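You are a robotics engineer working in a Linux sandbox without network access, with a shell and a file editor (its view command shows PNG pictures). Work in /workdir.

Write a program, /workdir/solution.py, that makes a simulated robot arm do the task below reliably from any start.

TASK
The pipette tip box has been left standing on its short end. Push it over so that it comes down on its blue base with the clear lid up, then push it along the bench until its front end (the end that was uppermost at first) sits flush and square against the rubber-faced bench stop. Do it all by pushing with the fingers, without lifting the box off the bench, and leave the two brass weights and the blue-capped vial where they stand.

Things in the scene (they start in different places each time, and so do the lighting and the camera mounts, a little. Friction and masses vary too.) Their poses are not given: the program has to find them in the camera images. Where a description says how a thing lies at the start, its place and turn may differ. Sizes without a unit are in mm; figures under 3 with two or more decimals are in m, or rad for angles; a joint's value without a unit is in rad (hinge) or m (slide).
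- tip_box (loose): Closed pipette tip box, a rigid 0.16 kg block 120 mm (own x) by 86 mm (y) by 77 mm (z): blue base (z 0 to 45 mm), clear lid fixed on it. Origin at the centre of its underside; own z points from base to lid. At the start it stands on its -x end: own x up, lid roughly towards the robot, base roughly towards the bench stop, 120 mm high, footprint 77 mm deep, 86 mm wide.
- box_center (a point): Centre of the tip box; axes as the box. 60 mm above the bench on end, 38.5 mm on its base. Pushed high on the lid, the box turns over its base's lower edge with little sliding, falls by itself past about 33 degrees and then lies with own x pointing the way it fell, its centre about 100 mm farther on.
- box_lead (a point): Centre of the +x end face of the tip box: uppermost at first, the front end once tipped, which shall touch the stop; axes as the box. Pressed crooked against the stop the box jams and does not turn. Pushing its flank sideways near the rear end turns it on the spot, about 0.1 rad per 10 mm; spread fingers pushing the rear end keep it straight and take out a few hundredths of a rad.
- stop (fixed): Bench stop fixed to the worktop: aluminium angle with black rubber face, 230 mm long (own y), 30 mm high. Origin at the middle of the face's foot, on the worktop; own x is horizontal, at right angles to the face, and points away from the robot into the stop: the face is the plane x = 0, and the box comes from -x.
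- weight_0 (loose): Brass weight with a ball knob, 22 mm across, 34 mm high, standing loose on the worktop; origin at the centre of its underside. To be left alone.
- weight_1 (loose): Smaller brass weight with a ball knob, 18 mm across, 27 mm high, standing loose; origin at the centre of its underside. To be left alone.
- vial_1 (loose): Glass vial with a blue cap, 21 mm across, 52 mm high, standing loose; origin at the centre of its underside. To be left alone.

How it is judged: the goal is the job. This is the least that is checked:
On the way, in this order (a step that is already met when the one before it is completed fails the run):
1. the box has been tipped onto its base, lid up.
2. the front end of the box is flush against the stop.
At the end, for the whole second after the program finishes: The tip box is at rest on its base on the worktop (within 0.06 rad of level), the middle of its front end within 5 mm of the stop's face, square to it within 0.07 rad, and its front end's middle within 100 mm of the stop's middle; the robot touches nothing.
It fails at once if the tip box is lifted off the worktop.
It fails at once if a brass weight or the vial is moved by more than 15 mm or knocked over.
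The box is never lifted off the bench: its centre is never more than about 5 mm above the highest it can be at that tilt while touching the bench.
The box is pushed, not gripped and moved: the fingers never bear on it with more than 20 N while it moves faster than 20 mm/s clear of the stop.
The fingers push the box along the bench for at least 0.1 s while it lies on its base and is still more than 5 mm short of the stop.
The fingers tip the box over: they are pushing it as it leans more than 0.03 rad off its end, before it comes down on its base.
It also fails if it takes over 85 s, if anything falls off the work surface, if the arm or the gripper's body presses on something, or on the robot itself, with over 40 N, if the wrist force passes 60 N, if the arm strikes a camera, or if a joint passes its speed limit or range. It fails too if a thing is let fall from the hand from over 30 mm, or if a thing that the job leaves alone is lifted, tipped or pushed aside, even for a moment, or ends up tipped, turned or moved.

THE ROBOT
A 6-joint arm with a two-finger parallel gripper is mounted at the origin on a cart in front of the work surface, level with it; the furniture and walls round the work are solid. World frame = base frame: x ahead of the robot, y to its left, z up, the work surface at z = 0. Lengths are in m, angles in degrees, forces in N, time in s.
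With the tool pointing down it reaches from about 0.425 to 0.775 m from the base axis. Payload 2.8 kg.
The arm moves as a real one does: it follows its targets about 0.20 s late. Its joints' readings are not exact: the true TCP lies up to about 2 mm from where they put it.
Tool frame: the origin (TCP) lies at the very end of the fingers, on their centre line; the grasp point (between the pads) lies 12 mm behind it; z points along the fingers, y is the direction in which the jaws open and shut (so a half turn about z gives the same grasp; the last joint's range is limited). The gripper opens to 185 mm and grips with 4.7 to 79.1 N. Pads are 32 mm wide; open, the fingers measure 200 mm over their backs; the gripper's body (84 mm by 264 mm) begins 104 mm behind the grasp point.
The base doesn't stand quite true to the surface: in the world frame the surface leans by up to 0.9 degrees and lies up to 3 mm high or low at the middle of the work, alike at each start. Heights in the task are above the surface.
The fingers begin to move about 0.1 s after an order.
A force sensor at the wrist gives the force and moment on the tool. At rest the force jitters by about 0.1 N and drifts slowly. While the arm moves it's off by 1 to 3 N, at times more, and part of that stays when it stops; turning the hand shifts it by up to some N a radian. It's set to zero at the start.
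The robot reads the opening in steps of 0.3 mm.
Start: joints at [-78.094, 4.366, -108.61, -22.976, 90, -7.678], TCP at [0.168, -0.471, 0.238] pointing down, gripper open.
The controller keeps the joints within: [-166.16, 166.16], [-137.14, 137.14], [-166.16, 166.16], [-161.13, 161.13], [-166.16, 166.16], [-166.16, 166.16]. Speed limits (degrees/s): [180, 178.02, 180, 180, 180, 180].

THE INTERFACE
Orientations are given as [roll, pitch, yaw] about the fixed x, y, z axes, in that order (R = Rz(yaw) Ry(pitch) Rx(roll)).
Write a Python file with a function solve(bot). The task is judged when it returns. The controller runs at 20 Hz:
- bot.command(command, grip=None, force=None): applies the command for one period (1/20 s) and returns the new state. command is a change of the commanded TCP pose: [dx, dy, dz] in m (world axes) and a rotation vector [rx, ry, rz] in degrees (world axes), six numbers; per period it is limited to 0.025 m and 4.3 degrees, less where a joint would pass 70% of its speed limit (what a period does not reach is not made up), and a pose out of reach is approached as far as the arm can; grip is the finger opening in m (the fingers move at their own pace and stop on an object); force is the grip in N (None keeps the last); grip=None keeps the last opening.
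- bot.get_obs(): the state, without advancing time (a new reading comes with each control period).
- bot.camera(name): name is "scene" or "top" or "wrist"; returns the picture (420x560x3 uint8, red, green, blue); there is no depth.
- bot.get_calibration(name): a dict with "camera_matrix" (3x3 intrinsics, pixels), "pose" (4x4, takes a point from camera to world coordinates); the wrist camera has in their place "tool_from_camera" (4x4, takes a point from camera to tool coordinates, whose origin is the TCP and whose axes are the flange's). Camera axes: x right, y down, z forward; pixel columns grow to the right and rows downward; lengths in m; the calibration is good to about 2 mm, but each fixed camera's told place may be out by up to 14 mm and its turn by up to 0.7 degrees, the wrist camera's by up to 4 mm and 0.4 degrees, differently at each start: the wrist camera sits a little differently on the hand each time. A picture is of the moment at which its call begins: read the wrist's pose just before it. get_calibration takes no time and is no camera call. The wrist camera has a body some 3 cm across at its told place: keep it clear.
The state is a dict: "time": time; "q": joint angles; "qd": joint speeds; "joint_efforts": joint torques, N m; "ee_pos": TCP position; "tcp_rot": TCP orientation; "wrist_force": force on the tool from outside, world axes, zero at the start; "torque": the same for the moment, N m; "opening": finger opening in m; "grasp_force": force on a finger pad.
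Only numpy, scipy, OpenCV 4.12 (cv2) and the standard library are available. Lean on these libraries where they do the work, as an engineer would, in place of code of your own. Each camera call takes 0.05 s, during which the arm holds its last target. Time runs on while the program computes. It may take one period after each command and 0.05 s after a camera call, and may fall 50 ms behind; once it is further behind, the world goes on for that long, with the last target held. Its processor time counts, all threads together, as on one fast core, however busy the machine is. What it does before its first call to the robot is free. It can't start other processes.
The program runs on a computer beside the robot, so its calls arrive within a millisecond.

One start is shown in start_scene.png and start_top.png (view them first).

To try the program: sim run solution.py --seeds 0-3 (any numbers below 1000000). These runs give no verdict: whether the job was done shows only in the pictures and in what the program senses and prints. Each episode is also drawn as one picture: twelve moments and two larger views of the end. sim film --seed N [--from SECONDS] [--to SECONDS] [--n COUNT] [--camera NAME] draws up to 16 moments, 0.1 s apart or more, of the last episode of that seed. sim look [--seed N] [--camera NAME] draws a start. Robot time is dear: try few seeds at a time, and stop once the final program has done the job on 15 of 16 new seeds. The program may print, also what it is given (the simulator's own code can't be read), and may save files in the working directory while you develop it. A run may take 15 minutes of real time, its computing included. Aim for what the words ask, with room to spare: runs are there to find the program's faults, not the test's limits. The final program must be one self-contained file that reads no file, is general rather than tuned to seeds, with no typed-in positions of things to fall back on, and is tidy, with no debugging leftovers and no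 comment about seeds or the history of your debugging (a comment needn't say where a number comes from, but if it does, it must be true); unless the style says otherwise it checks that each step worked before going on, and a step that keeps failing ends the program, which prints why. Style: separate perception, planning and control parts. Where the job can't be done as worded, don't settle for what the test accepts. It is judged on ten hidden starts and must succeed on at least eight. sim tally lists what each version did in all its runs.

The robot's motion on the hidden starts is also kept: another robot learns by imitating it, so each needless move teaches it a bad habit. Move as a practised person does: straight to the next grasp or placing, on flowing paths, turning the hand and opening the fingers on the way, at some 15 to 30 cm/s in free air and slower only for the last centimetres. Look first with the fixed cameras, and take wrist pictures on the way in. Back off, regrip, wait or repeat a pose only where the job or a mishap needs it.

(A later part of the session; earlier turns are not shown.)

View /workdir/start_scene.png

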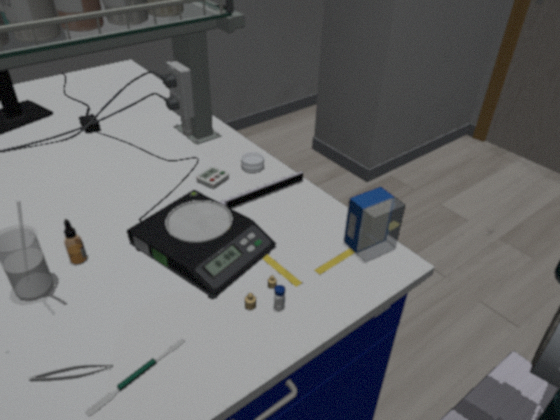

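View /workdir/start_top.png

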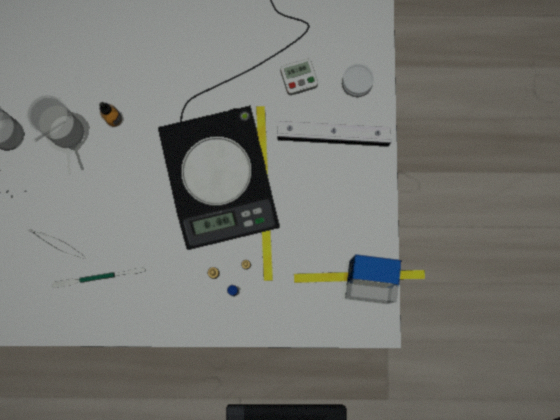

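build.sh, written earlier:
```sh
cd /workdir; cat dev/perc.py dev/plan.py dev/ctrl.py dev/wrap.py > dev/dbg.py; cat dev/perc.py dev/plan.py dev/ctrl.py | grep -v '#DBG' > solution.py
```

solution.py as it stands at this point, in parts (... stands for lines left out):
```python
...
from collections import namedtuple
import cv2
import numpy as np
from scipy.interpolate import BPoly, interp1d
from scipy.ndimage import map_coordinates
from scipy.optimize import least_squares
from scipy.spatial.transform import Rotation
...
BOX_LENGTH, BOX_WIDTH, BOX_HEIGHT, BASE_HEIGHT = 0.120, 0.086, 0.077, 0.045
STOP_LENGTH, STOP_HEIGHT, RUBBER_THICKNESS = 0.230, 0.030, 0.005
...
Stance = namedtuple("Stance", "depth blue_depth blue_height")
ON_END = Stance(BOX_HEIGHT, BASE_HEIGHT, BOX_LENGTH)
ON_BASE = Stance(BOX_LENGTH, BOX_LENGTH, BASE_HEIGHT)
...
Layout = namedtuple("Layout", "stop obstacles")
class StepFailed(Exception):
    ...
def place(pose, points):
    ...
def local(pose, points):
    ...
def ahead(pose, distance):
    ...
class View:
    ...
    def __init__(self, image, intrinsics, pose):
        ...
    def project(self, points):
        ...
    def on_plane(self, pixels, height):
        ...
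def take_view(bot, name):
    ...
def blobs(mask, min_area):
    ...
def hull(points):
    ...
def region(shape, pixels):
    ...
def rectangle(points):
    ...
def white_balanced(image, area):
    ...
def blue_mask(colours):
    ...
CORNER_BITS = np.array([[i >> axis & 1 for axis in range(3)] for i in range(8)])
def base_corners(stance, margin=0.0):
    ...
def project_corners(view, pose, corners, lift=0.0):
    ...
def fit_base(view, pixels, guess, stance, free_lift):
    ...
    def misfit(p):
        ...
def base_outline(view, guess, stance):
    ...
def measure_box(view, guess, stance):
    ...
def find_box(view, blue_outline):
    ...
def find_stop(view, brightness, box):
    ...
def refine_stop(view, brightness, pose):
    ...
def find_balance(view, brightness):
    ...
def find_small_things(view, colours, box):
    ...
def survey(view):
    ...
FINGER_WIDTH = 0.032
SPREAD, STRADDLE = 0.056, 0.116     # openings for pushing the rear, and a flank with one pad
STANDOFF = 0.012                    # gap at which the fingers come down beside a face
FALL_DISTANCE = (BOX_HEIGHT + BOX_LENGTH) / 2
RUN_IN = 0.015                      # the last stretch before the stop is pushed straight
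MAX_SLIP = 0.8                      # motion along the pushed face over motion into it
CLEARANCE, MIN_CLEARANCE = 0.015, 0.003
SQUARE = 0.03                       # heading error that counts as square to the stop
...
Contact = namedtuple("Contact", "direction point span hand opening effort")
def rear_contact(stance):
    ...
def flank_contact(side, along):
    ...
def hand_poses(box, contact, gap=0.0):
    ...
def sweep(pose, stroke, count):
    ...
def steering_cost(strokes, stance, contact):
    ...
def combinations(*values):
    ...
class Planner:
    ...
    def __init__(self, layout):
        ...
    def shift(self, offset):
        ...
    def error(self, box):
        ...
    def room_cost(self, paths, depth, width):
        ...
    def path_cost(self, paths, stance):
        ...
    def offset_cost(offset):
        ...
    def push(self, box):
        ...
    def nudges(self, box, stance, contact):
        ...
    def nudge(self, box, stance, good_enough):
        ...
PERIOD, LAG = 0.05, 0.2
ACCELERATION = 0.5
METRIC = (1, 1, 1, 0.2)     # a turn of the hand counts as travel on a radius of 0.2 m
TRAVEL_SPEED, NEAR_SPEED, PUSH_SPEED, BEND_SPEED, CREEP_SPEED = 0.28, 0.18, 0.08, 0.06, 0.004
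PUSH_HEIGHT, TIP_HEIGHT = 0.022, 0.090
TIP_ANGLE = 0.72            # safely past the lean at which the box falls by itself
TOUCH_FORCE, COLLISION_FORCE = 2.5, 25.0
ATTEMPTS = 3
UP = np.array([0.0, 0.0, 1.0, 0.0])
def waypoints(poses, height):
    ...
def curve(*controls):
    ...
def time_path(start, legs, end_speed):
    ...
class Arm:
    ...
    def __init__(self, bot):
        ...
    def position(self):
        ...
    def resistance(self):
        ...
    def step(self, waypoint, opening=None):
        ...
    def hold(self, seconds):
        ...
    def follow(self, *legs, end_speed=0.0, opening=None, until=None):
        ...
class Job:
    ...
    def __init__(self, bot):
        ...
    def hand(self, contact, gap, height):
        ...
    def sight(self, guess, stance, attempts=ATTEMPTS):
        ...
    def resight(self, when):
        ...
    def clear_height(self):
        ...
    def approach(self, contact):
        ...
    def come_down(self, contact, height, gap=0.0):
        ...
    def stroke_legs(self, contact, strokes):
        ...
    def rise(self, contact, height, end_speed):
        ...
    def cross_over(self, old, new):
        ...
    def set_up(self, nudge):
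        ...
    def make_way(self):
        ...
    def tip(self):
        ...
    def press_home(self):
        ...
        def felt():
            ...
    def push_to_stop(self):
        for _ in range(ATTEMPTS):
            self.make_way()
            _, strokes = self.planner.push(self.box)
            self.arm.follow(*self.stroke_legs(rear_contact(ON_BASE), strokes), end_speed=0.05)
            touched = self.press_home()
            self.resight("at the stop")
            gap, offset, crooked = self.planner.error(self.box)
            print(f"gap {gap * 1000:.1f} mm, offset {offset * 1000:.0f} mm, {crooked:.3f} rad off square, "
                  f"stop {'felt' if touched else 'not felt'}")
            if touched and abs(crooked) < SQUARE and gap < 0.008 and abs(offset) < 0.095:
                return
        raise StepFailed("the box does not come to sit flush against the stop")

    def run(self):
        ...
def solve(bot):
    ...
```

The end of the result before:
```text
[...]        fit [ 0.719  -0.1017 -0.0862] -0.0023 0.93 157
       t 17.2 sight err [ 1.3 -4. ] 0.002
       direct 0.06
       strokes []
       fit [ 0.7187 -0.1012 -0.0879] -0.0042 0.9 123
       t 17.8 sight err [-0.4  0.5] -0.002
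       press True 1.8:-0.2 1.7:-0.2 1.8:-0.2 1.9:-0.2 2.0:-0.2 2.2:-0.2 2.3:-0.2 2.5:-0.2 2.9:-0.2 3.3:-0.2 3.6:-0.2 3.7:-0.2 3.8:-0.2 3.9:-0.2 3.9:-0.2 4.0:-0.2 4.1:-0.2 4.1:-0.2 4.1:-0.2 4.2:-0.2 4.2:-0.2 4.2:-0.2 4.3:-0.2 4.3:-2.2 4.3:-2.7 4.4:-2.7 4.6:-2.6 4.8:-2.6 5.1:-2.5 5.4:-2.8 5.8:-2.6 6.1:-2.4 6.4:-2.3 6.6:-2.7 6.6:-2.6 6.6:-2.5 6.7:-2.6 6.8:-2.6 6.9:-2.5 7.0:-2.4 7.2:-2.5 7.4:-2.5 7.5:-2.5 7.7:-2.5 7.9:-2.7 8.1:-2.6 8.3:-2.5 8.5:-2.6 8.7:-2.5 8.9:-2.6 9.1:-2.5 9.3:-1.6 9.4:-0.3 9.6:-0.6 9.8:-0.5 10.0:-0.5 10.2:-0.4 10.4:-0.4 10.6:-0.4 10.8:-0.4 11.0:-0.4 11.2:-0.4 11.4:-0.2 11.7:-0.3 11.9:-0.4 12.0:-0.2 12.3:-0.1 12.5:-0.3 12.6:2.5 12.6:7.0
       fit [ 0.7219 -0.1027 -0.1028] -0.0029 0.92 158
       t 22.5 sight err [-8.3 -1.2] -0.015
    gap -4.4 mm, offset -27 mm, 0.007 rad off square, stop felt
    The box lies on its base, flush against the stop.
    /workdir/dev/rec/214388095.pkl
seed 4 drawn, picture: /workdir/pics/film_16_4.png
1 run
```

```bash
cd /workdir; sed -i 's/2.5, 25.0/3.5, 25.0/; s/gap < 0.008 and/gap < 0.006 and/' dev/ctrl.py; sh dev/build.sh; cat solution.py; python3 -m pyflakes solution.py; awk 'length>120' solution.py
```

```text
"""Tip the pipette tip box onto its base and push it flush against the bench stop.

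A planar pose is an array (x, y, heading). The box's pose is that of its centre, and its
heading is the way it falls when tipped, which is also the way its front end then faces.
"""
from collections import namedtuple

import cv2
import numpy as np
from scipy.interpolate import BPoly, interp1d
from scipy.ndimage import map_coordinates
from scipy.optimize import least_squares
from scipy.spatial.transform import Rotation

cv2.setNumThreads(1)

BOX_LENGTH, BOX_WIDTH, BOX_HEIGHT, BASE_HEIGHT = 0.120, 0.086, 0.077, 0.045
STOP_LENGTH, STOP_HEIGHT, RUBBER_THICKNESS = 0.230, 0.030, 0.005

# depth: the box's size along its heading; blue_depth, blue_height: size of the blue base, which
# reaches to the front.
Stance = namedtuple("Stance", "depth blue_depth blue_height")
ON_END = Stance(BOX_HEIGHT, BASE_HEIGHT, BOX_LENGTH)
ON_BASE = Stance(BOX_LENGTH, BOX_LENGTH, BASE_HEIGHT)

# stop: pose of the middle of its face; obstacles: outlines of what the box must not touch.
Layout = namedtuple("Layout", "stop obstacles")


class StepFailed(Exception):
    """A step of the job did not work."""


def place(pose, points):
    """Points (..., 2) given in the frame of a planar pose (..., 3), in the world frame."""
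    pose, points = np.asarray(pose, float), np.asarray(points, float)
    c, s = np.cos(pose[..., 2]), np.sin(pose[..., 2])
    return np.stack([pose[..., 0] + c * points[..., 0] - s * points[..., 1],
                     pose[..., 1] + s * points[..., 0] + c * points[..., 1]], -1)


def local(pose, points):
    """World points (..., 2) in the frame of a planar pose (..., 3)."""
    pose = np.asarray(pose, float)
    return place(pose * (0, 0, -1), np.asarray(points) - pose[..., :2])


def ahead(pose, distance):
    """The planar pose moved along its own heading."""
    pose = np.asarray(pose, float)
    step = np.stack([np.cos(pose[..., 2]), np.sin(pose[..., 2]), 0 * pose[..., 2]], -1)
    return pose + np.asarray(distance)[..., None] * step


# ---------------------------------------------------------------- perception

class View:
    """A picture together with the place from which it was taken."""

    def __init__(self, image, intrinsics, pose):
        self.image, self.intrinsics, self.pose = image, np.asarray(intrinsics), np.asarray(pose)

    def project(self, points):
        rays = (points - self.pose[:3, 3]) @ self.pose[:3, :3] @ self.intrinsics.T
        return rays[:, :2] / rays[:, 2:]

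    def on_plane(self, pixels, height):
        """World (x, y) of the pixels, taken to lie at the given height."""
        pixels = np.reshape(pixels, (-1, 2))
        rays = np.c_[pixels, np.ones(len(pixels))] @ np.linalg.inv(self.intrinsics).T @ self.pose[:3, :3].T
        return self.pose[:2, 3] + rays[:, :2] * (height - self.pose[2, 3]) / rays[:, 2:]


def take_view(bot, name):
    calibration, state = bot.get_calibration(name), bot.get_obs()
    if name == "wrist":
        tool = np.eye(4)
        tool[:3, :3] = Rotation.from_euler("xyz", state["tcp_rot"], degrees=True).as_matrix()
        tool[:3, 3] = state["ee_pos"]
        pose = tool @ calibration["tool_from_camera"]
    else:
        pose = calibration["pose"]
    return View(bot.camera(name), calibration["camera_matrix"], pose)


def blobs(mask, min_area):
    """Outer outlines of the mask's blobs in pixels, largest first."""
    outlines, _ = cv2.findContours(mask.astype(np.uint8), cv2.RETR_EXTERNAL, cv2.CHAIN_APPROX_NONE)
    outlines = sorted(outlines, key=cv2.contourArea, reverse=True)
    return [o[:, 0] for o in outlines if cv2.contourArea(o) >= min_area]


def hull(points):
    return cv2.convexHull(np.asarray(points, np.float32))[:, 0]


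def region(shape, pixels):
    """Mask of the pixels' convex hull."""
    return cv2.fillConvexPoly(np.zeros(shape[:2], np.uint8), hull(pixels).astype(np.int32), 1) > 0


def rectangle(points):
    """Pose (heading along the short side, away from the robot), short side and long side."""
    centre, sides, angle = cv2.minAreaRect((points * 1000).astype(np.float32))
    heading = np.radians(angle) + (np.pi / 2 if sides[0] > sides[1] else 0)
    pose = np.array([centre[0] / 1000, centre[1] / 1000, (heading + np.pi / 2) % np.pi - np.pi / 2])
    return pose, min(sides) / 1000, max(sides) / 1000


def white_balanced(image, area):
    """The picture scaled so that the light greys within the area come to (1, 1, 1)."""
    sample = image[::3, ::3][area[::3, ::3]].astype(np.float32)
    brightest, darkest = sample.max(1), sample.min(1)
    grey = sample[(darkest > 0.75 * brightest) & (darkest > 50) & (brightest < 250)]
    return image / (np.median(grey, axis=0) if len(grey) else np.full(3, 255, np.float32))


def blue_mask(colours):
    red, green, blue = cv2.split(colours)
    return (blue - red > 0.33 * blue) & (blue > green) & (blue > 0.25)


CORNER_BITS = np.array([[i >> axis & 1 for axis in range(3)] for i in range(8)])


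def base_corners(stance, margin=0.0):
    """Corners of the blue base, measured from the middle of the box's footprint."""
    low = (stance.depth / 2 - stance.blue_depth - margin, -BOX_WIDTH / 2 - margin, 0)
    high = (stance.depth / 2 + margin, BOX_WIDTH / 2 + margin, stance.blue_height)
    return np.where(CORNER_BITS, high, low)


def project_corners(view, pose, corners, lift=0.0):
    return view.project(np.c_[place(pose, corners[:, :2]), corners[:, 2] + lift])


def fit_base(view, pixels, guess, stance, free_lift):
    """Fit the blue base's visible edges to an outline: pose, lift, share of the outline that fits."""
    corners = base_corners(stance)
    eye = np.r_[local(guess, view.pose[:2, 3]), view.pose[2, 3]]
    seen = np.where(CORNER_BITS, eye > corners[7], eye < corners[0])
    if stance is ON_END:
        seen[CORNER_BITS[:, 0] == 0, 0] = False      # the side under the lid is grey
    edges = np.array([(i, i | 1 << axis) for i in range(8) for axis in range(3)
                      if not CORNER_BITS[i, axis] and np.delete(seen[i], axis).any()])

    def misfit(p):
        image = project_corners(view, p[:3], corners, p[3] * free_lift)
        start, along = image[edges[:, 0]], image[edges[:, 1]] - image[edges[:, 0]]
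        offset = pixels[:, None] - start
        share = np.clip((offset * along).sum(-1) / (along ** 2).sum(-1), 0, 1)
        return np.r_[np.linalg.norm(offset - share[..., None] * along, axis=-1).min(1), p[3] / 0.02]

    p = np.r_[guess, 0.0]
    for loss, scale in (("soft_l1", 4.0), ("cauchy", 1.0)):
        fit = least_squares(misfit, p, loss=loss, f_scale=scale, x_scale=(1, 1, 20, 3),
                            max_nfev=20, ftol=1e-3)
        p = fit.x
    return p[:3], p[3], np.mean(fit.fun < 2.0)


def base_outline(view, guess, stance):
    """Outermost pixels of the blue base near the guess; under the lid only a pale rim shows."""
    area = region(view.image.shape, project_corners(view, guess, base_corners(stance, 0.035)))
    colours = white_balanced(view.image, area)
    mask = blue_mask(colours)
    if stance is ON_BASE:
        tint = cv2.blur((colours[..., 2] - colours[..., 0]) / (colours[..., 2] + 0.1), (2, 2))
        mask |= (cv2.morphologyEx(tint, cv2.MORPH_TOPHAT, np.ones((15, 15), np.uint8)) > 0.07) & (tint > 0.05)
    _, labels, stats, _ = cv2.connectedComponentsWithStats((mask & area).astype(np.uint8))
    long_enough = stats[:, 2:4].max(1) > 60
    long_enough[0] = False
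    pixels = np.argwhere(long_enough[labels])[:, ::-1]
    if len(pixels) == 0:
        return pixels
    offset = pixels - (pixels.min(0) + pixels.max(0)) / 2
    sector = np.round(np.arctan2(offset[:, 1], offset[:, 0]) * 25)
    far_first = np.argsort(-np.hypot(*offset.T))
    pixels = pixels[far_first[np.unique(sector[far_first], return_index=True)[1]]]
    return pixels[((pixels > 2) & (pixels < np.array(mask.shape[::-1]) - 3)).all(1)]


def measure_box(view, guess, stance):
    """The box's pose in a wrist picture, or None if it isn't near the guess in that stance."""
    pixels = base_outline(view, guess, stance)
    if len(pixels) < 40:
        return None
    pose, lift, share = fit_base(view, pixels.astype(float), guess, stance, free_lift=True)
    return pose if share > 0.7 and abs(lift) < (0.03 if stance is ON_END else 0.015) else None


def find_box(view, blue_outline):
    end_face, _, width = rectangle(view.on_plane(blue_outline, BOX_LENGTH))
    if abs(width - BOX_WIDTH) > 0.025:
        raise StepFailed("nothing in the top picture looks like the box on its end")
    guess = ahead(end_face, (BASE_HEIGHT - BOX_HEIGHT) / 2)
    return fit_base(view, blue_outline.astype(float), guess, ON_END, free_lift=False)[0]


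def find_stop(view, brightness, box):
    """Pose of the stop's face: a thin dark strip of the right length, somewhere beyond the box."""
    surroundings = cv2.morphologyEx(brightness, cv2.MORPH_CLOSE, np.ones((13, 1), np.uint8))
    for darkness in (0.4, 0.5, 0.6, 0.7):
        for outline in blobs((brightness < darkness * surroundings) & (surroundings > 0.55), 30):
            pose, thickness, length = rectangle(view.on_plane(outline, STOP_HEIGHT))
            if (abs(length - STOP_LENGTH) < 0.02 and thickness < 0.02 and pose[0] > box[0]
                    and abs(pose[1] - box[1]) < STOP_LENGTH):
                return refine_stop(view, brightness, pose)
    raise StepFailed("the bench stop is not in the top picture")


def refine_stop(view, brightness, pose):
    """Fit a line to the edge between rubber and aluminium, which shadows do not shift."""
    across, along = np.arange(-0.004, 0.012, 0.0005), np.linspace(-0.095, 0.095, 40)
    points = place(pose, np.stack(np.meshgrid(across, along), -1)).reshape(-1, 2)
    pixels = view.project(np.c_[points, np.full(len(points), STOP_HEIGHT)])
    profiles = map_coordinates(brightness, pixels.T[::-1], order=1).reshape(len(along), -1)
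    rise = np.maximum(np.gradient(profiles, axis=1), 0) ** 2 + 1e-12
    slope, offset = np.polyfit(along, rise @ across / rise.sum(1), 1)
    return ahead(pose, offset - RUBBER_THICKNESS) - (0, 0, np.arctan(slope))


def find_balance(view, brightness):
    """Outline of the balance, the largest black thing on the bench, in a list (empty if none)."""
    black = blobs(brightness < 0.4, 3000)
    if not black:
        return []
    level = np.percentile(brightness[region(brightness.shape, black[0])], 25)
    dark = cv2.morphologyEx((brightness < level + 0.27).astype(np.uint8), cv2.MORPH_OPEN, np.ones((4, 4), np.uint8))
    dark &= cv2.dilate(region(dark.shape, black[0]).astype(np.uint8), np.ones((61, 61), np.uint8))
    pose, short, long = rectangle(view.on_plane(blobs(dark, 0)[0], 0.03))
    return [place(pose, np.array([(-1, -1), (1, -1), (1, 1), (-1, 1)]) * (short / 2, long / 2))]


def find_small_things(view, colours, box):
    """Outlines of the vial's cap and of the weights, whose brass is redder than the yellow tape."""
    red, green, blue = cv2.split(colours)
    yellow = (red - blue > 0.3 * red) & (red > 0.45)
    redness = (red - green) / np.maximum(red - blue, 0.01)
    tape_redness = np.median(redness[yellow & (red - blue > 0.45 * red)]) if yellow.any() else 0.0
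    mask = (yellow & (redness > tape_redness + 0.07)) | blue_mask(colours)
    things = []
    for outline in blobs(mask, 20):
        points = view.on_plane(outline, 0.03)
        pose, short, long = rectangle(points)
        if 0.6 * long < short and long < 0.03 and np.abs(local(box, pose[:2])).max() > 0.06:
            things.append(hull(points))
    return things


def survey(view):
    """The upright box's pose and the layout around it, from the top camera's picture."""
    image = cv2.GaussianBlur(view.image, (0, 0), 0.7)
    paleness = image.min(2)
    colours = white_balanced(image, paleness > np.percentile(paleness, 60))
    blue_outlines = blobs(blue_mask(colours), 20)
    if not blue_outlines:
        raise StepFailed("the box is not in the top picture")
    box = find_box(view, blue_outlines[0])
    brightness = np.maximum.reduce(cv2.split(colours))
    obstacles = find_balance(view, brightness) + find_small_things(view, colours, box)
    return box, Layout(find_stop(view, brightness, box), obstacles)


# ---------------------------------------------------------------- planning
#
# Fingers that bear flat on a face steer the box: it turns and side-steps with the hand as long
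# as friction holds and the line of the push stays within their span. A stroke is an array
# (forward, sideways, turn): the motion of the box's centre in its own frame, at steady rates.

FINGER_WIDTH = 0.032
SPREAD, STRADDLE = 0.056, 0.116     # openings for pushing the rear, and a flank with one pad
STANDOFF = 0.012                    # gap at which the fingers come down beside a face
FALL_DISTANCE = (BOX_HEIGHT + BOX_LENGTH) / 2
RUN_IN = 0.015                      # the last stretch before the stop is pushed straight
MAX_SLIP = 0.8                      # motion along the pushed face over motion into it
CLEARANCE, MIN_CLEARANCE = 0.015, 0.003
SQUARE = 0.03                       # heading error that counts as square to the stop

# In the box's frame. direction: angle of the push; point: middle of the contact; span: how far
# from that the line of the push may pass; hand: place of the TCP; effort: cost of going there.
Contact = namedtuple("Contact", "direction point span hand opening effort")


def rear_contact(stance):
    face = -stance.depth / 2
    return Contact(0.0, (face, 0.0), 0.026, (face - FINGER_WIDTH / 2, 0.0), SPREAD, 3.0)


def flank_contact(side, along):
    """One pad on the left (+1) or right (-1) flank; the other finger stays clear of the box."""
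    return Contact(-side * np.pi / 2, (along, side * BOX_WIDTH / 2), 0.010,
                   (along, side * (BOX_WIDTH - STRADDLE) / 2), STRADDLE, 5.0)


def hand_poses(box, contact, gap=0.0):
    """Planar poses of the hand for box poses (..., 3), with the fingers a gap off the face."""
    box = np.asarray(box)
    offset = place((*contact.hand, contact.direction), (-gap, 0.0))
    return np.concatenate([place(box, offset), box[..., 2:]], -1)


def sweep(pose, stroke, count):
    """Poses (..., count, 3) that the box passes through on strokes (..., 3)."""
    part = np.asarray(stroke)[..., None, :] * np.linspace(0, 1, count)[:, None]
    start = np.asarray(pose)[..., None, :]
    halfway = start + part * (0, 0, 0.5)
    position = place(halfway, part[..., :2] * np.sinc(part[..., 2:] / (2 * np.pi)))
    return np.concatenate([position, start[..., 2:] + part[..., 2:]], -1)


def steering_cost(strokes, stance, contact):
    """How near the strokes come to the box breaking away from the fingers (infinite beyond)."""
    frame = (0.0, 0.0, contact.direction)
    into, along = local(frame, strokes[:, :2]).T
    into = np.maximum(into, 1e-6)
    face, middle = local(frame, contact.point)
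    friction_radius_squared = (stance.depth ** 2 + BOX_WIDTH ** 2) / 4
    push_line = (face * along - friction_radius_squared * strokes[:, 2]) / into
< truncated lines 320-389 >
....linspace(-MAX_SLIP, MAX_SLIP, 9), turns)
        strokes = np.c_[place((0.0, 0.0, contact.direction), np.c_[into, slip * into]), turn]
        cost = contact.effort + steering_cost(strokes, stance, contact) + 10 * into
        strokes, cost = strokes[np.isfinite(cost)], cost[np.isfinite(cost)]
        paths = sweep(box, strokes, 4)
        hands = hand_poses(paths[:, [0, -1]], contact, STANDOFF)
        cost += self.path_cost(paths[:, 1:], stance) + self.room_cost(hands, FINGER_WIDTH, contact.opening + 0.02)
        return strokes, cost, ahead(paths[:, -1], FALL_DISTANCE if stance is ON_END else 0.0)

    def nudge(self, box, stance, good_enough):
        """The (contact, stroke) that sets the box up for what follows, or None if it needs none."""
        if stance is ON_END:
            lying, least_gap = ahead(box, FALL_DISTANCE), RUN_IN + 0.005
            contacts = [rear_contact(stance)] + [flank_contact(s, x) for s in (1, -1) for x in (0.0, 0.02)]
        else:
            lying, least_gap = box, min(self.error(box)[0], 0.0) - 0.001
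            contacts = [flank_contact(s, -0.04) for s in (1, -1)]
        best_cost, best = (self.push(lying)[0] if self.error(lying)[0] > least_gap else np.inf), None
        if best_cost < good_enough:
            return None
        for contact in contacts:
            if contact.effort > best_cost:
                continue
            strokes, cost, lying = self.nudges(box, stance, contact)
            gap, offset, crooked = self.error(lying)
            cost[gap < least_gap] = np.inf
            outlook = (self.path_cost(lying[:, None], ON_BASE) + self.offset_cost(offset)
                       + (0.15 * crooked / np.maximum(gap - RUN_IN, 0.003)) ** 2)
            for i in np.argsort(cost + outlook)[:10]:
                total = cost[i] + self.push(lying[i])[0] if cost[i] < best_cost else np.inf
                if total < best_cost:
                    best_cost, best = total, (contact, strokes[i])
        if not np.isfinite(best_cost):
            raise StepFailed("there is no room to bring the box square to the stop")
        return best


# ---------------------------------------------------------------- control
#
# The hand points straight down throughout; a waypoint is an array (x, y, z, yaw) of the TCP.

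PERIOD, LAG = 0.05, 0.2
ACCELERATION = 0.5
METRIC = (1, 1, 1, 0.2)     # a turn of the hand counts as travel on a radius of 0.2 m
TRAVEL_SPEED, NEAR_SPEED, PUSH_SPEED, BEND_SPEED, CREEP_SPEED = 0.28, 0.18, 0.08, 0.06, 0.004
PUSH_HEIGHT, TIP_HEIGHT = 0.022, 0.090
TIP_ANGLE = 0.72            # safely past the lean at which the box falls by itself
TOUCH_FORCE, COLLISION_FORCE = 3.5, 25.0
ATTEMPTS = 3
UP = np.array([0.0, 0.0, 1.0, 0.0])


def waypoints(poses, height):
    poses = np.asarray(poses)
    return np.insert(poses, 2, height, axis=-1)


def curve(*controls):
    """Waypoints along the Bezier curve with these control points."""
    return BPoly(np.array(controls)[:, None], (0, 1))(np.linspace(0, 1, 40))


def time_path(start, legs, end_speed):
    """Waypoint and speed limit as functions of distance, easing into bends and the end; and length."""
    points = np.vstack([start] + [leg for leg, _ in legs])
    limits = np.concatenate([[legs[0][1]]] + [np.full(len(leg), speed) for leg, speed in legs])
    distinct = np.r_[True, np.abs(np.diff(points, axis=0)).max(1) > 1e-9]
    points, limits = points[distinct], limits[distinct]
    steps = np.diff(points, axis=0) * METRIC
    lengths = np.linalg.norm(steps, axis=1)
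    curvature = np.linalg.norm(np.diff(steps / lengths[:, None], axis=0), axis=1) / lengths[1:]
    limits[1:-1] = np.minimum(limits[1:-1], np.maximum(np.sqrt(ACCELERATION / (curvature + 1e-6)), BEND_SPEED))
    limits[-1] = min(limits[-1], end_speed)
    distance = np.r_[0.0, np.cumsum(lengths)]
    braking = 2 * ACCELERATION * distance
    squared = np.maximum(np.minimum.accumulate((limits ** 2 + braking)[::-1])[::-1] - braking, 0.0)
    return interp1d(distance, points, axis=0), lambda d: np.sqrt(np.interp(d, distance, squared)), distance[-1]


class Arm:
    """Runs the hand along paths, carrying its speed over from one to the next."""

    def __init__(self, bot):
        self.bot, self.speed = bot, 0.0
        self.target, self.direction = self.position(), np.zeros(4)

    def position(self):
        state = self.bot.get_obs()
        return np.r_[state["ee_pos"], np.radians(state["tcp_rot"][2])]

    def resistance(self):
        """The wrist force against the direction of travel."""
        return -np.dot(self.bot.get_obs()["wrist_force"], self.direction[:3])

    def step(self, waypoint, opening=None):
        change = waypoint - self.target
        self.bot.command([*change[:3], 0.0, 0.0, np.degrees(change[3])], grip=opening)
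        self.target, self.direction = waypoint, change / (np.linalg.norm(change * METRIC) + 1e-9)

    def hold(self, seconds):
        self.speed = 0.0
        for _ in range(round(seconds / PERIOD)):
            self.step(self.target)

    def follow(self, *legs, end_speed=0.0, opening=None, until=None):
        """Follow legs (waypoints, top speed). Returns True if `until` cut the move short."""
        path, speed_limit, length = time_path(self.target, legs, end_speed)
        done = 0.0
        while done < length:
            allowed = speed_limit(done + self.speed * PERIOD / 2)
            self.speed = max(min(self.speed + ACCELERATION * PERIOD, allowed), CREEP_SPEED)
            done += self.speed * PERIOD
            if done > length and end_speed:
                break
            self.step(path(min(done, length)), opening)
            if until and until():
                self.speed = 0.0
                return True
            if self.resistance() > COLLISION_FORCE:
                self.step(self.position() - 0.005 * self.direction)
                self.hold(2 * LAG)
                raise StepFailed("the hand ran into something")
        return False


class Job:
    """The steps of the job, each checked with the wrist camera before the next."""

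    def __init__(self, bot):
        self.bot, self.arm = bot, Arm(bot)
        self.box, layout = survey(take_view(bot, "top"))
        self.planner = Planner(layout)
        self.stance = ON_END

    def hand(self, contact, gap, height):
        return waypoints(hand_poses(self.box, contact, gap), height)

    def sight(self, guess, stance, attempts=ATTEMPTS):
        """Look for the box, again after a moment if need be, and note where it is."""
        for attempt in range(attempts):
            if attempt:
                self.arm.hold(LAG)
            pose = measure_box(take_view(self.bot, "wrist"), guess, stance)
            if pose is not None:
                self.box, self.stance = pose, stance
                return True
        return False

    def resight(self, when):
        if not self.sight(self.box, self.stance):
            raise StepFailed(f"the box is not to be seen where it should be {when}")

    def clear_height(self):
        return (BOX_LENGTH if self.stance is ON_END else BOX_HEIGHT) + 0.015

    def approach(self, contact):
        """Swing in towards the box; seeing it close up corrects the top camera's offset."""
        start, lookout = self.arm.target, self.hand(contact, STANDOFF, self.clear_height() + 0.06)
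        lookout[:2] += 0.09 * (start - lookout)[:2]
        early, late = start + 0.4 * (lookout - start), start + 0.8 * (lookout - start)
        early[2], late[2:] = start[2], (lookout[2] + 0.035, lookout[3])
        self.arm.follow((curve(start, early, late, lookout), TRAVEL_SPEED),
                        end_speed=NEAR_SPEED, opening=contact.opening)
        surveyed = self.box
        self.sight(surveyed, ON_END, attempts=1)    # blurred by the motion, so only a first correction
        here, above = self.arm.target, self.hand(contact, STANDOFF, self.clear_height())
        lead = 0.4 * (here[2] - above[2])
        self.arm.follow((curve(here, here + lead * self.arm.direction, above + lead * UP, above), NEAR_SPEED),
                        end_speed=0.12)
        self.resight("from above")
        self.planner.shift((self.box - surveyed)[:2])

    def come_down(self, contact, height, gap=0.0):
        """The legs that take the fingers down beside a face and curve in to that gap from it."""
        start, legs = self.arm.target, []
        above = self.hand(contact, STANDOFF, start[2])
        if np.linalg.norm((above - start)[:2]) > 0.7 * STANDOFF:
            legs, start = [(curve(start, above), NEAR_SPEED)], above
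        beside = self.hand(contact, STANDOFF, height)
        path = curve(start, above + 0.3 * (beside - above), beside, self.hand(contact, gap, height))
        return legs + [(path, NEAR_SPEED)]

    def stroke_legs(self, contact, strokes):
        """The legs that push the box through the strokes; notes where that leaves it."""
        legs = self.come_down(contact, PUSH_HEIGHT, gap=0.0 if strokes else STANDOFF / 2)
        for stroke in strokes:
            poses = sweep(self.box, stroke, 20)
            legs.append((waypoints(hand_poses(poses, contact), PUSH_HEIGHT), PUSH_SPEED))
            self.box = poses[-1]
        return legs

    def rise(self, contact, height, end_speed):
        """Draw the fingers off a face and straight up."""
        off = self.hand(contact, STANDOFF, self.arm.target[2])
        self.arm.follow((curve(self.arm.target, off, off, self.hand(contact, STANDOFF, height)), NEAR_SPEED),
                        end_speed=end_speed)

    def cross_over(self, old, new):
        """Leave one contact and pass over the box to above another."""
        if self.arm.target[2] < self.clear_height():
            self.rise(old, self.clear_height() + 0.005, end_speed=0.1)
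        here, there = self.arm.target, self.hand(new, STANDOFF, self.clear_height() + 0.005)
        self.arm.follow((curve(here, here + 0.025 * UP, there + 0.025 * UP, there), 0.1),
                        end_speed=0.1, opening=new.opening)

    def set_up(self, nudge):
        """Turn and shift the box by a nudge, ending with the fingers raised behind it."""
        contact, stroke = nudge
        rear = rear_contact(self.stance)
        self.arm.follow(*self.stroke_legs(contact, [stroke]))
        if contact == rear:
            self.rise(rear, TIP_HEIGHT - 0.015, end_speed=0.1)
        else:
            self.cross_over(contact, rear)
        self.resight("after turning it")

    def make_way(self):
        """Nudge the box for as long as it could not be brought square to the stop from where it is."""
        for _ in range(ATTEMPTS):
            nudge = self.planner.nudge(self.box, self.stance, good_enough=25.0)
            if nudge is None:
                return
            rear = rear_contact(self.stance)
            if nudge[0] != rear:
                self.cross_over(rear, nudge[0])
            self.set_up(nudge)
        raise StepFailed("the box could not be lined up with the stop")

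    def tip(self):
        """Push high on the lid, following its arc about the base's lower edge so as not to slide it."""
        for attempt in range(ATTEMPTS):
            self.make_way()
            lean = np.linspace(0.0, TIP_ANGLE + 0.1 * attempt, 20)
            advance = BOX_HEIGHT * (1 - np.cos(lean)) + TIP_HEIGHT * np.sin(lean)
            height = BOX_HEIGHT * np.sin(lean) + TIP_HEIGHT * np.cos(lean)
            rear = rear_contact(ON_END)
            arc = waypoints(ahead(hand_poses(self.box, rear), advance), height)
            self.arm.follow(*self.come_down(rear, TIP_HEIGHT), (arc, PUSH_SPEED))
            fallen = ahead(self.box, FALL_DISTANCE)
            behind = waypoints(hand_poses(fallen, rear_contact(ON_BASE), STANDOFF), BOX_HEIGHT + 0.025)
            self.arm.follow((curve(arc[-1], np.r_[behind[:2], arc[-1, 2], behind[3]], behind), 0.055),
                            end_speed=0.055)
            if self.sight(fallen, ON_BASE):
                return
            back = self.hand(rear, STANDOFF + 0.01, BOX_LENGTH + 0.04)
            self.arm.follow((curve(self.arm.target, np.r_[back[:2], behind[2:]], back), PUSH_SPEED))
            self.arm.hold(2 * LAG)
            if not self.sight(self.box, ON_END):
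                raise StepFailed("the box neither lies on its base nor stands on its end")
        raise StepFailed("the box will not tip over")

    def press_home(self):
        """Push the last stretch slowly until the stop is felt. Returns whether it was."""
        rear, heading = rear_contact(ON_BASE), self.planner.stop[2]
        direction = np.array([np.cos(heading), np.sin(heading), 0.0, 0.0])
        hand_seen = self.arm.position()
        self.resight("near the stop")
        home = self.arm.target + direction * (self.planner.error(self.box)[0]
                                              - (self.arm.target - hand_seen) @ direction)
        home[3] = heading
        forces = []

        def felt():
            forces.append(self.arm.resistance())
            rise = np.array(forces[-2:]) - np.median(forces)
            return rise.min() > TOUCH_FORCE or rise[-1] > 2 * TOUCH_FORCE

        short = (home - self.arm.target) @ direction
        gaps = np.linspace(short, min(short, 0.0) - 0.02, 60)[1:]
        speeds = np.interp(gaps, (0.0025, 0.006, 0.014), (CREEP_SPEED, 0.012, 0.05))
        legs = [([home - gap * direction], speed) for gap, speed in zip(gaps, speeds)]
        touched = self.arm.follow(*legs, until=felt)
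        self.box = ahead(self.box, (self.arm.position() - hand_seen) @ direction)
        self.arm.step(self.arm.position() * (1, 1, 0, 0) + self.arm.target * (0, 0, 1, 1))
        self.rise(rear, self.clear_height() + 0.02, end_speed=0.0)
        self.arm.hold(LAG)
        return touched

    def push_to_stop(self):
        for _ in range(ATTEMPTS):
            self.make_way()
            _, strokes = self.planner.push(self.box)
            self.arm.follow(*self.stroke_legs(rear_contact(ON_BASE), strokes), end_speed=0.05)
            touched = self.press_home()
            self.resight("at the stop")
            gap, offset, crooked = self.planner.error(self.box)
            print(f"gap {gap * 1000:.1f} mm, offset {offset * 1000:.0f} mm, {crooked:.3f} rad off square, "
                  f"stop {'felt' if touched else 'not felt'}")
            if touched and abs(crooked) < SQUARE and gap < 0.006 and abs(offset) < 0.095:
                return
        raise StepFailed("the box does not come to sit flush against the stop")

    def run(self):
        nudge = self.planner.nudge(self.box, ON_END, good_enough=4.0)
        self.approach(nudge[0] if nudge else rear_contact(ON_END))
        if nudge:
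            self.set_up(nudge)
        self.tip()
        self.push_to_stop()


def solve(bot):
    try:
        Job(bot).run()
    except StepFailed as reason:
        print(f"Stopped: {reason}.")
    else:
        print("The box lies on its base, flush against the stop.")
```

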